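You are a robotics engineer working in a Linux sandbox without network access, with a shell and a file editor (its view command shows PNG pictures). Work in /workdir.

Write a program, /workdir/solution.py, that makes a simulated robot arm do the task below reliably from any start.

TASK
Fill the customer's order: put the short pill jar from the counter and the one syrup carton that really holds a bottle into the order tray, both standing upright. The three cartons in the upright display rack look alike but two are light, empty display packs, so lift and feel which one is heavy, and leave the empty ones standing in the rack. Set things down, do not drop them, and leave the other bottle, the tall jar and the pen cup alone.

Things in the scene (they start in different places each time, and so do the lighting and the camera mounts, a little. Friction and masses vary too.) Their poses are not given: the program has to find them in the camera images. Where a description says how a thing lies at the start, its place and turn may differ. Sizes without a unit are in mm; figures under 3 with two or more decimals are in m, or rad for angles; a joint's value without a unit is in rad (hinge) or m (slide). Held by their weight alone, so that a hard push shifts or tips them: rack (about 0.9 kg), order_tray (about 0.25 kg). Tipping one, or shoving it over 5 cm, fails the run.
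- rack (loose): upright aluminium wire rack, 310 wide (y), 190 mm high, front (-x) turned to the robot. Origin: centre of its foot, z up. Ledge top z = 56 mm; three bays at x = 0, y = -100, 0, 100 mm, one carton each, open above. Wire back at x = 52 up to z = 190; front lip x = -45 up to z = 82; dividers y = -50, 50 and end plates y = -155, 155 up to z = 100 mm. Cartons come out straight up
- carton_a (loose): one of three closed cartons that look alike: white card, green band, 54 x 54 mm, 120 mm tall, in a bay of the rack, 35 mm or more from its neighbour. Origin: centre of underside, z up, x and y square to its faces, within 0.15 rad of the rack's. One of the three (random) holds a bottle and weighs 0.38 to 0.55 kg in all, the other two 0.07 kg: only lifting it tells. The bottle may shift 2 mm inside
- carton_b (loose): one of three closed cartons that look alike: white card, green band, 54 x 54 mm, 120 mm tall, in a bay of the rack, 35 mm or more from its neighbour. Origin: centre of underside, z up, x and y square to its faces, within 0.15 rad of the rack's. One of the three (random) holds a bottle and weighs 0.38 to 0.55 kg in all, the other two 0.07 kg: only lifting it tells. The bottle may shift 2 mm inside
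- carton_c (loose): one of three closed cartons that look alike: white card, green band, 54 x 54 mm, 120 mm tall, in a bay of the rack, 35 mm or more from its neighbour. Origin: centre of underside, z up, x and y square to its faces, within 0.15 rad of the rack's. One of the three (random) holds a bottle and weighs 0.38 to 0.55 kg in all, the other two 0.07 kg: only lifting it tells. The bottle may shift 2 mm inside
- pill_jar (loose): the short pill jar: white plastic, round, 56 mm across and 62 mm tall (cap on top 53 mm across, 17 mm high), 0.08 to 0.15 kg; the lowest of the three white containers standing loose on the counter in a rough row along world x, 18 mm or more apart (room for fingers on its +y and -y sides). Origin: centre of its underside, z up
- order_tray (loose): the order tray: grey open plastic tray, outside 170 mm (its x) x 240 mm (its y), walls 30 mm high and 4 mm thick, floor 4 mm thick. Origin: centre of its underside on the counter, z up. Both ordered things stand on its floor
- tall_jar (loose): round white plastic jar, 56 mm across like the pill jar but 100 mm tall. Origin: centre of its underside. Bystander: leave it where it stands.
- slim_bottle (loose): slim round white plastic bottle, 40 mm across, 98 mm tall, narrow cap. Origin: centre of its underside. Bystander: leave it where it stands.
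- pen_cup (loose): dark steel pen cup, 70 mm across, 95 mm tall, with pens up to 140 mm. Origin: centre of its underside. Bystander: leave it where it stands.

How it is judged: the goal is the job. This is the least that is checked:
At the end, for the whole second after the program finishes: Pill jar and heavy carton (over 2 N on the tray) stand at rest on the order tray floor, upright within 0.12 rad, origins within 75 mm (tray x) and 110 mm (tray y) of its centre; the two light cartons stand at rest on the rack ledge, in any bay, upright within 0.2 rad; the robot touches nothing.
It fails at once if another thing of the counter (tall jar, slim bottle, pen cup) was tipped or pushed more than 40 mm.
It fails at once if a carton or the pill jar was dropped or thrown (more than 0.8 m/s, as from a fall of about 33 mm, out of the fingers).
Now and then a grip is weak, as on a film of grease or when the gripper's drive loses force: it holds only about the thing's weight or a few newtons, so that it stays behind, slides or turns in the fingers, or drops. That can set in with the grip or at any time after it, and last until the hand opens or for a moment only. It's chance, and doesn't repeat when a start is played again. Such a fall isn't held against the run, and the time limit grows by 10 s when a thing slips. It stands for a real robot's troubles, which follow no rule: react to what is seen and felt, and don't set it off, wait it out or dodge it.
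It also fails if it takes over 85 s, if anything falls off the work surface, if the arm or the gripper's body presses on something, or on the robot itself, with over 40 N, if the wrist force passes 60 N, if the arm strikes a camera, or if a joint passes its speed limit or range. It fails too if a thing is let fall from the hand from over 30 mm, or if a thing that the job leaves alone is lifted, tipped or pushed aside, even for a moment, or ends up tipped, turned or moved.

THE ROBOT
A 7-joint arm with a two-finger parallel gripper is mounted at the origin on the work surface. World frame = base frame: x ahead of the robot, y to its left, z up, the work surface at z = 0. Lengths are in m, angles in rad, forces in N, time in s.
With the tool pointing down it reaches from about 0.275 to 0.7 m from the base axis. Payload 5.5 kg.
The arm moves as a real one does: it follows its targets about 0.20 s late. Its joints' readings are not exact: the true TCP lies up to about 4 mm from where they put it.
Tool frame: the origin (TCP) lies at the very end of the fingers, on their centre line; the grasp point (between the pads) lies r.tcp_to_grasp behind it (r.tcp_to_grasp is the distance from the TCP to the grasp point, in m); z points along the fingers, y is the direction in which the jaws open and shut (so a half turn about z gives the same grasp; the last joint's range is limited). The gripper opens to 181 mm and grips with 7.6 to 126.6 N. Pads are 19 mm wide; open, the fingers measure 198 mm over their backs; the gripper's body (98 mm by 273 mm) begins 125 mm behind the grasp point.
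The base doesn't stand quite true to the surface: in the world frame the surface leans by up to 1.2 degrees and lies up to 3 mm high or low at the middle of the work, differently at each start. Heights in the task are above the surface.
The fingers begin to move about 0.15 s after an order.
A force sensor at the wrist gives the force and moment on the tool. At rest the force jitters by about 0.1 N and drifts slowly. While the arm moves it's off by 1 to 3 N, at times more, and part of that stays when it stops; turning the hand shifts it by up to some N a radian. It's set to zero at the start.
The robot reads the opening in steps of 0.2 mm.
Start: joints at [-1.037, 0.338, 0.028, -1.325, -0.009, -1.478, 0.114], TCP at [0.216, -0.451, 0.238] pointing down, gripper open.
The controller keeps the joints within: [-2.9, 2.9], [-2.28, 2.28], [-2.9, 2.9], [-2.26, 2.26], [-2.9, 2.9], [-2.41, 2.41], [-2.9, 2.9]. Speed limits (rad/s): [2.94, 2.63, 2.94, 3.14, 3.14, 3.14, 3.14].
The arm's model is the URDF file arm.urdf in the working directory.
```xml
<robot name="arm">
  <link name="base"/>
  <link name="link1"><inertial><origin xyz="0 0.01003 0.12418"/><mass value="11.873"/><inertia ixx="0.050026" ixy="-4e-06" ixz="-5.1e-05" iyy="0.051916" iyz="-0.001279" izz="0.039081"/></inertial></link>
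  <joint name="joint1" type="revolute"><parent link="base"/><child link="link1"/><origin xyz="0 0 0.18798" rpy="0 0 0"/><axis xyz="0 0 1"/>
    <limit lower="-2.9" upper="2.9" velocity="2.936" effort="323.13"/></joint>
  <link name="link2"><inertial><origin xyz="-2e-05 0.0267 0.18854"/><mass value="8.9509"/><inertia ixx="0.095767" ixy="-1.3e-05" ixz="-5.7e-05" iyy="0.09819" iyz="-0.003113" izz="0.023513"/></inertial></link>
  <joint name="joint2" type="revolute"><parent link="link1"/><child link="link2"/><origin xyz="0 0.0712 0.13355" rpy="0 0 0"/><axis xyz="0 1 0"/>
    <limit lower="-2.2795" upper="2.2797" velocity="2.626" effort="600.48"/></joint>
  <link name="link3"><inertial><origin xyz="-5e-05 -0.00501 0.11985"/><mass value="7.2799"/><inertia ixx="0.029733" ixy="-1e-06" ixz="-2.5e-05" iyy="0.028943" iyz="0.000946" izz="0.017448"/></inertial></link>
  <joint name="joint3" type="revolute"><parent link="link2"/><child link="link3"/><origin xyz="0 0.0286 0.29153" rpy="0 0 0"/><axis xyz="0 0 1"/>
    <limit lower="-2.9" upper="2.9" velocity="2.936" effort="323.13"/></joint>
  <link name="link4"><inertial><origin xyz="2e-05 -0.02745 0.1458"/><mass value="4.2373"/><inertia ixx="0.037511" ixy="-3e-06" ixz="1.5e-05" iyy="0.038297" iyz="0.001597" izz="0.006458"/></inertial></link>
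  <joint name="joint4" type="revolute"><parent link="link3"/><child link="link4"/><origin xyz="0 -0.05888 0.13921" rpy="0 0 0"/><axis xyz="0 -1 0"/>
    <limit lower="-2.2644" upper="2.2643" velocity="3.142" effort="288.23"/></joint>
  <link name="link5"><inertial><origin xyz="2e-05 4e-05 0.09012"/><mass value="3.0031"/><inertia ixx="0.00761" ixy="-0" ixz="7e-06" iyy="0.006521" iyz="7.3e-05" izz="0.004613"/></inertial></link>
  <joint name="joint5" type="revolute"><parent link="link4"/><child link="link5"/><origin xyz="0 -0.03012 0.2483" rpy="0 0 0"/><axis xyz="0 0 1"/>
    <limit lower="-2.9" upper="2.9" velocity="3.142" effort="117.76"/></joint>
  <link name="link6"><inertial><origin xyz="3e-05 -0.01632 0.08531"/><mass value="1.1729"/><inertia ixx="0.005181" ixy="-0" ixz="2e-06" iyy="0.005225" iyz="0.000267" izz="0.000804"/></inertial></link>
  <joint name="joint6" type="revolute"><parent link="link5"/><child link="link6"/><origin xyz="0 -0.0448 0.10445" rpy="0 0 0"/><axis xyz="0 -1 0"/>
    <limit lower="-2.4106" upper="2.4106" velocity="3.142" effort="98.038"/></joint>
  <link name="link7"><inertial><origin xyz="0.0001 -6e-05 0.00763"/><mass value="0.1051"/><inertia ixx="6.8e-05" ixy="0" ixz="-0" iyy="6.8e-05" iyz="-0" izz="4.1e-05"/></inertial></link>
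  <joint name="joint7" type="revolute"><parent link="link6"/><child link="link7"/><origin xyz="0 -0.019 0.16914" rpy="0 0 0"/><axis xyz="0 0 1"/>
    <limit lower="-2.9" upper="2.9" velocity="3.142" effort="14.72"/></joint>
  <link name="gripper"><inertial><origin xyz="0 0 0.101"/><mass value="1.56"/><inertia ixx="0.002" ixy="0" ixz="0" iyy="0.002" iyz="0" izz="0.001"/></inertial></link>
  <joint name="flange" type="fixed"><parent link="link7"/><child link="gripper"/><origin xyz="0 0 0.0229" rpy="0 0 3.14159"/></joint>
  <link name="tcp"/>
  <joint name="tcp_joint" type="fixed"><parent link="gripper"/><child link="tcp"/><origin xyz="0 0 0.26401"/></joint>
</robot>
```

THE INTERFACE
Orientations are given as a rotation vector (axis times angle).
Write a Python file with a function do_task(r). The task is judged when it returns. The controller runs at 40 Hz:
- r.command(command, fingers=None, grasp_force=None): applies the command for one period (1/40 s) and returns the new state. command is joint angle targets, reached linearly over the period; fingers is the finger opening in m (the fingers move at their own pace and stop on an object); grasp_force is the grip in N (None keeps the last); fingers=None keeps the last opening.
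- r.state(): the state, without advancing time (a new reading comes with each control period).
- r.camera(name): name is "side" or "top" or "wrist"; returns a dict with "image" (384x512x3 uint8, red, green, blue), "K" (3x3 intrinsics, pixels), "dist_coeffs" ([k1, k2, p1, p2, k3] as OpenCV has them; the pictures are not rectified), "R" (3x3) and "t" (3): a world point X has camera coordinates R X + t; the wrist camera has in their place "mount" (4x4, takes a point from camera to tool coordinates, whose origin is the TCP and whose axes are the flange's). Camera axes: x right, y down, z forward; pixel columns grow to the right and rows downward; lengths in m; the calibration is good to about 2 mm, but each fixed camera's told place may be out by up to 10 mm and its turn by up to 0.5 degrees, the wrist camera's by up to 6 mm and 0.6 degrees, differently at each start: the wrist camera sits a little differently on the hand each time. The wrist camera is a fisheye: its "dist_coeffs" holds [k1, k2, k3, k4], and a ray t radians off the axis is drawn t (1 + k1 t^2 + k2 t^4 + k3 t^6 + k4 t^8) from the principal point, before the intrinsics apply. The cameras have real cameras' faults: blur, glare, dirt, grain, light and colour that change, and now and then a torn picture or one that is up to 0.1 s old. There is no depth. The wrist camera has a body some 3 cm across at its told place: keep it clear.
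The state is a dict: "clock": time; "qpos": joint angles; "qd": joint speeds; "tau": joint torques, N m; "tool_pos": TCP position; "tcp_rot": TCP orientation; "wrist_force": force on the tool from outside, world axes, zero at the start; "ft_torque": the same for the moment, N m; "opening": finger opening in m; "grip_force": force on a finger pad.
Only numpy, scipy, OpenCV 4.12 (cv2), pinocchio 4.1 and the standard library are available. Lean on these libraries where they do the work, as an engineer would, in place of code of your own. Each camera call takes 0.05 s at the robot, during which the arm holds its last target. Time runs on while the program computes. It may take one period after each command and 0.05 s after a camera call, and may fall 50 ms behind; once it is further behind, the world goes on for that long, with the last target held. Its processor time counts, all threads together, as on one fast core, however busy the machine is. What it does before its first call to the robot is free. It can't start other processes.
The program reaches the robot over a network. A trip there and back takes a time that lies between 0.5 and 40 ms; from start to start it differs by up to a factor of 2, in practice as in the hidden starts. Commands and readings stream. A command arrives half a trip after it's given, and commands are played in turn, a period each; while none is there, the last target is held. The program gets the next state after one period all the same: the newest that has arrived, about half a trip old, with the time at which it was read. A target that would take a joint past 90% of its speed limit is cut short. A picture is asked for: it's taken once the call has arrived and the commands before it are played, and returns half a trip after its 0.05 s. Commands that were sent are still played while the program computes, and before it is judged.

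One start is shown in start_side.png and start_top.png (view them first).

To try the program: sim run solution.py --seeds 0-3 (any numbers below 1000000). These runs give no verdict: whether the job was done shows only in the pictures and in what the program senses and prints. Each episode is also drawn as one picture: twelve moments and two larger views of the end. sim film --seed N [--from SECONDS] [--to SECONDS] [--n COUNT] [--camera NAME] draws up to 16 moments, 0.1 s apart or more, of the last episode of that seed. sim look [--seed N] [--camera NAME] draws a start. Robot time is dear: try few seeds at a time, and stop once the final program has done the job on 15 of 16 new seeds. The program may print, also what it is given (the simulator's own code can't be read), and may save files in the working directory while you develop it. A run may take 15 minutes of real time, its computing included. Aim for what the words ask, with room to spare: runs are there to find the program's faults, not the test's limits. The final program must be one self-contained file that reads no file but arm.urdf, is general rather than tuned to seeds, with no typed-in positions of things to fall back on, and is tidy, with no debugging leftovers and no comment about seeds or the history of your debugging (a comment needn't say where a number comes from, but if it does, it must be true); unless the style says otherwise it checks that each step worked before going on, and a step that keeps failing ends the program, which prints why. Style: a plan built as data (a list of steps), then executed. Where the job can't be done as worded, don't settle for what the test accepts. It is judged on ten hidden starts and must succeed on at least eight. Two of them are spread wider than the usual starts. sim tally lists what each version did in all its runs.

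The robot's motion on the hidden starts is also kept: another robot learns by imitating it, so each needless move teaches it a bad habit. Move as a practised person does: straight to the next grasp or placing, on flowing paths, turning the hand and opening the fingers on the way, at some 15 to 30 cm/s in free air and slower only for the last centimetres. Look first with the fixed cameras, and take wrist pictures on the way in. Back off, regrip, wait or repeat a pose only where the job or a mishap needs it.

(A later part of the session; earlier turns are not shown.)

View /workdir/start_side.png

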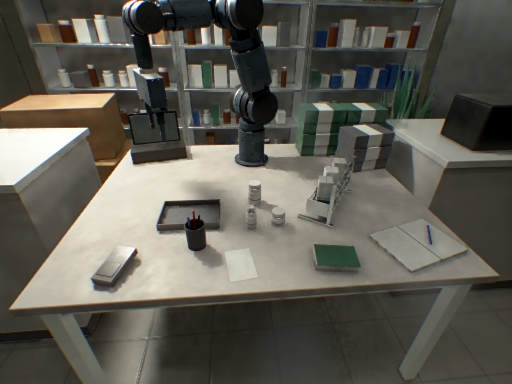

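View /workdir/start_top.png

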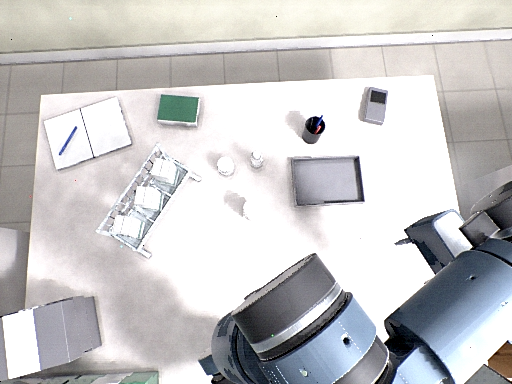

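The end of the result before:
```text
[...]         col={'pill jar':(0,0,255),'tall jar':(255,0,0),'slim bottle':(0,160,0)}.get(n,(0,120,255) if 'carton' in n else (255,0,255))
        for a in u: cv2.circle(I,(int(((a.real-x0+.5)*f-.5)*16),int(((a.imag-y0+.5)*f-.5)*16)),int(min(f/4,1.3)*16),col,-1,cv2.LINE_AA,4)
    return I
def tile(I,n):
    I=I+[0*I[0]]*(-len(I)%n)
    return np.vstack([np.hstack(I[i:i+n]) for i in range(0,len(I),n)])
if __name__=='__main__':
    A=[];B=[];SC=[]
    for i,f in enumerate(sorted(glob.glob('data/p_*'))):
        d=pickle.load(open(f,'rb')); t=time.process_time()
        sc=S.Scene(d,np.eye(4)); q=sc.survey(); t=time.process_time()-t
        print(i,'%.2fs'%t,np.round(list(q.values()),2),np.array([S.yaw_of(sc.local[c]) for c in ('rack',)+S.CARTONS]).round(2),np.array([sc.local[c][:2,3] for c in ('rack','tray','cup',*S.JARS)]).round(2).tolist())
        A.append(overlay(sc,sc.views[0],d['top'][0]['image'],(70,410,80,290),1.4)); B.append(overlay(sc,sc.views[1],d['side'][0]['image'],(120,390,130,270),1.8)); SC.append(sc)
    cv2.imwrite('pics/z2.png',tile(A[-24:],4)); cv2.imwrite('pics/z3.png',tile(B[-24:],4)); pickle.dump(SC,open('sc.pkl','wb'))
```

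```bash
cd /workdir && sed -n 195,335p src/a_vision.py; cat devtail.py
```

```bash
cd /workdir && sed -n 318,337p src/b_motion.py; python3 lg.py p 217042729; ls logs | wc -l; ls logs
```

View /workdir/pics/z.png

```text
            x, y = x * gain + k[3] * s, y * gain + k[2] * s
        (fx, _, cx), (_, fy, cy) = self.K[:2].tolist()
        return fx * x + cx + 1j * (fy * y + cy)

    def normals(self, points, tangents):
        """Pixels of edge points, the edges' unit normals there, and pixels per metre along the edges."""
        pixel = self.project(points)
        along = self.project(points + 1e-3 * tangents) - pixel
        length = np.abs(along) + 1e-9
        return pixel, 1j * along / length, 1e3 * length

    def response(self, pixel, normal, polarity, blur=0, mode=cv2.INTER_LINEAR):
        """How well the picture shows an edge with this normal at each pixel of a 2-D array, -1 to 1."""
        f = cv2.remap(self.field(blur), pixel.real.astype(np.float32), pixel.imag.astype(np.float32), mode)
        polarity = polarity.astype(np.float32) / 2
        double, single = normal * normal * (1 - np.abs(polarity)), normal * polarity
        return f[..., 0] * double.real + f[..., 1] * double.imag + f[..., 2] * single.real + f[..., 3] * single.imag


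class Belief:
    """A tree of frames (cameras, counter, things), with one joint Gaussian over their pose errors."""

    def __init__(self):
        self.parent, self.local, self.slot, self.shape = {}, {}, {}, {}
        self.cov = np.zeros((0, 0))

    def put(self, name, parent, local, sigma, shape=None):
        """Add a frame or start it afresh; sigma is the spread of its shift and turn along its own axes."""
        if name not in self.slot:
            self.slot[name] = slice(len(self.cov), len(self.cov) + 6)
            self.cov = np.pad(self.cov, (0, 6))
        self.parent[name], self.local[name] = parent, local
        self.cov[self.slot[name]] = self.cov[:, self.slot[name]] = 0
        self.loosen(name, sigma)
        if shape:
            self.shape[name] = shape

    def loosen(self, name, sigma):
        self.cov[self.slot[name], self.slot[name]] += np.diag(np.square(sigma))

    def chain(self, name):
        return [] if name is None else self.chain(self.parent[name]) + [name]

    def where(self, name, seen_from=None):
        T = functools.reduce(np.matmul, [self.local[n] for n in self.chain(name)], np.eye(4))
        return T if seen_from is None else np.linalg.solve(self.where(seen_from), T)

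    def visible_edges(self, view, name):
        """A thing's edges that nothing hides, in camera coordinates."""
        T = self.where(name, view.frame)
        points, tangents, polarity = self.shape[name].edges(np.linalg.inv(T)[:3, 3], self.where(name)[2, :3])
        points, tangents = moved(T, points), tangents @ T[:3, :3].T
        keep = points[:, 2] > 0.35 * np.linalg.norm(points, axis=1)
        for other, shape in self.shape.items():
            if other != name and (view.frame == "wrist" or "hand" not in self.chain(other)):
                T = self.where(view.frame, other)
                keep &= ~shape.hides(moved(T, points), T[:3, 3])
        return points[keep], tangents[keep], polarity[keep]

    def levers(self, base, name, points, pull):
        """How far points of `name` move along the vectors `pull` (both in frame `base`) per error of each frame."""
        J = np.zeros((len(points), len(self.cov)))
        ours = set(self.chain(name))
        for frame in ours ^ set(self.chain(base)):
            T = self.where(base, frame)
            d = pull @ T[:3, :3].T * (1 if frame in ours else -1)
            J[:, self.slot[frame]] = np.c_[d, np.cross(moved(T, points), d)]
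        return J

    def doubt(self, name):
        """The largest standard deviation of a thing's place, level with the counter, as the arm would meet it."""
        J = self.levers("arm", name, np.tile(self.where(name, "arm")[:3, 3], (2, 1)), np.eye(3)[:2])
        return np.sqrt(np.linalg.eigvalsh(J @ self.cov @ J.T)[-1])

    def fuse(self, view, name, least=0.2):
        """Fit a thing's edges to the picture and, if the fit's quality (0 to 1, returned) is at least `least`,
        update all frames."""
        points, tangents, polarity = self.visible_edges(view, name)
        if len(points) < 10:
            return 0.0
        every = 1 + len(points) // 250
        points, tangents, polarity = points[::every], tangents[::every], polarity[::every]
        pixel, normal, scale = view.normals(points, tangents)
        weight = np.minimum(scale * self.shape[name].step * every / 3, 1)

        # The ways the outline can be off, as unit Gaussians: the frames' errors and a small model error.
        shifted = view.project(points[:, None] + 1e-4 * np.eye(3)) - pixel[:, None]
        J = self.levers(view.frame, name, points, (shifted * normal.conj()[:, None]).real / 1e-4)
        used = np.flatnonzero(J.any(0) & (self.cov.diagonal() > 0))
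        root = np.linalg.cholesky(self.cov[np.ix_(used, used)])
        swell = ((pixel - pixel.mean()) * normal.conj()).real / pixel.std()
        A = np.c_[J[:, used] @ root, MODEL_ERROR * np.c_[normal.real, normal.imag, swell]]
        _, spread, modes = np.linalg.svd(A, full_matrices=False)
        spread /= np.sqrt(len(A))

        # Edge response along each normal, then a full search of the three widest modes.
        reach = int(min(3 * np.linalg.norm(A, axis=1).max() + 3, 30))
        offsets = np.arange(-2 * reach, 2 * reach + 1) / 2
        profile = view.response(pixel[:, None] + normal[:, None] * offsets, normal[:, None], polarity[:, None],
                                mode=cv2.INTER_CUBIC)
        tries = grid(*[np.linspace(-3, 3, 2 * min(int(4 * s) + 1, most) + 1)
                       for s, most in zip(spread, (16, 16, 3))])
        tries = tries[np.linalg.norm(tries, axis=1) <= 3.2]
        rows = np.arange(len(A))

        def column(shift):
            return np.clip(np.rint(2 * (shift + reach)).astype(int), 0, 4 * reach)

        gain = profile[rows, column(tries @ (A @ modes[:3].T).T)] @ weight
        z = tries[np.argmax(gain - 0.5 * (tries ** 2).sum(1))] @ modes[:3]

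        # Reweighted least squares on the response peaks near that outline.
        a, b, c = profile[:, :-2], profile[:, 1:-1], profile[:, 2:]
        peak = np.where((b > a) & (b >= c) & (b > 0.1), b, 0)
        place = offsets[1:-1] + np.clip((a - c) / np.minimum(a - 2 * b + c, -1e-6), -1, 1) / 4
        for width in (1.5, 1.2, 1.0, 0.8, 0.8):
            pull = peak * np.exp(-0.5 * ((place - (A @ z)[:, None]) / width) ** 2)
            best = pull.argmax(1)
            w = pull[rows, best] * weight
            info = np.eye(A.shape[1]) + A.T @ (A * w[:, None]) / EDGE_ERROR ** 2
            z = np.linalg.solve(info, A.T @ (w * place[rows, best])) / EDGE_ERROR ** 2
        quality = w.sum() / weight.sum()
        if quality >= least:
            n = len(used)
            B = np.linalg.solve(root, self.cov[used]).T
            step = B @ z[:n]
            self.cov -= B @ (np.eye(n) - np.linalg.inv(info)[:n, :n]) @ B.T
            for frame, slot in self.slot.items():
                self.local[frame] = self.local[frame] @ twist(step[slot])
        return quality

    def score(self, views, base, shape, rest, places, blur, count):
        """Edge evidence, from `count` points, for a shape in pose `rest` at each (x, y, yaw) in frame `base`."""
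        total = np.zeros(len(places))
        turn = np.exp(1j * places[:, 2])
        turns = np.zeros((len(places), 3, 3))
        turns[:, 0, 0], turns[:, 0, 1], turns[:, 1, 0], turns[:, 1, 1] = turn.real, turn.imag, -turn.imag, turn.real
        turns[:, 2, 2] = 1
        for view in views:
            T = self.where(base, view.frame)
            eye = np.linalg.inv(T)[:3, 3]

import pickle as _p, time as _t, traceback as _tb
_task=do_task
class _R:
    def __init__(s,r): s.r=r; s.log=[]; s.pics=[]; s.tcp_to_grasp=r.tcp_to_grasp; s.t=_t.process_time()
    def state(s): return s.r.state()
    def command(s,q,f=None,g=None):
        c=_t.process_time()-s.t; st=s.r.command(q,f,g); s.log.append((np.array(q),f,g,st,c,(dict(_b[0].parent),dict(_b[0].local)) if _b else None)); s.t=_t.process_time(); return st
    def camera(s,n):
        a=s.r.state(); c=s.r.camera(n); s.pics.append((n,c,a,s.r.state())); s.t=_t.process_time(); return c
_snaps=[];_b=[]
_fuse=Belief.fuse
def _f(self,view,name,*a,**k):
    _b[:]=[self]
    q=_fuse(self,view,name,*a,**k)
    _snaps.append((len(_r.pics)-1,view.frame,name,q,dict(self.parent),dict(self.local),dict(self.shape)))
    return q
Belief.fuse=_f
def do_task(r):
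    global _r
    _r=_R(r)
    try: _task(_r)
    except Exception: print(_tb.format_exc())
    finally: _save()
def _save():
    tag='%d'%(_t.time()*1000%1e9); print('LOG',tag)
    sn=[(*x[:6],{k:v.__dict__ for k,v in x[6].items()}) for x in _snaps]
    _p.dump((_r.log,_r.pics,sn),open('logs/%s.pkl'%tag,'wb'))
```

```text
            before = tool_vector(self.to_robot(goal()))
            self.sight(item)
            change = tool_vector(self.to_robot(goal())) - before
            self.go(goal, mouth + 0.012, 0.1)
            print("   doubt %.4f" % self.scene.doubt(item), change.round(4))
            if self.scene.doubt(item) < allowed and np.hypot(*change[:2]) < 1.5 * allowed and abs(change[3]) < 0.12:
                return
            self.arm.settle(0.003)
        raise Mishap(f"the wrist camera does not show where the {item} is")

    def choose(self, poses, points, costs, plenty, without=()):
        """The index of the reachable tool pose that best trades room against cost and turning, and its room."""
        room = clearance(self.scene.prisms(without), poses, points)
        vectors = np.array([tool_vector(T) for T in poses])
        off_outward = np.abs(vectors[:, 3] - np.arctan2(vectors[:, 1], vectors[:, 0]))
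        costs = costs + 0.5 * np.abs(vectors[:, 3] - self.arm.guide[3]) + 2 * np.maximum(off_outward - 1.0, 0)
        for i in np.argsort(costs + 12 * np.maximum(1 - room / plenty, 0) ** 2):
            if room[i] > 0.001 and self.arm.can_reach(self.to_robot(poses[i])):
                return i, room[i]
        return None, 0.0
35
215343700.pkl
215354085.pkl
215865884.pkl
215865981.pkl
215870966.pkl
215871038.pkl
215920656.pkl
215920939.pkl
215924335.pkl
215927868.pkl
216157421.pkl
216159245.pkl
216165479.pkl
216168410.pkl
216184168.pkl
216195917.pkl
216357863.pkl
216377081.pkl
216397314.pkl
216425193.pkl
216561754.pkl
216595397.pkl
216598816.pkl
216708165.pkl
216719027.pkl
216747172.pkl
216754742.pkl
217029151.pkl
217029250.pkl
217029658.pkl
217042729.pkl
217066930.pkl
217073866.pkl
217074748.pkl
217090599.pkl
```

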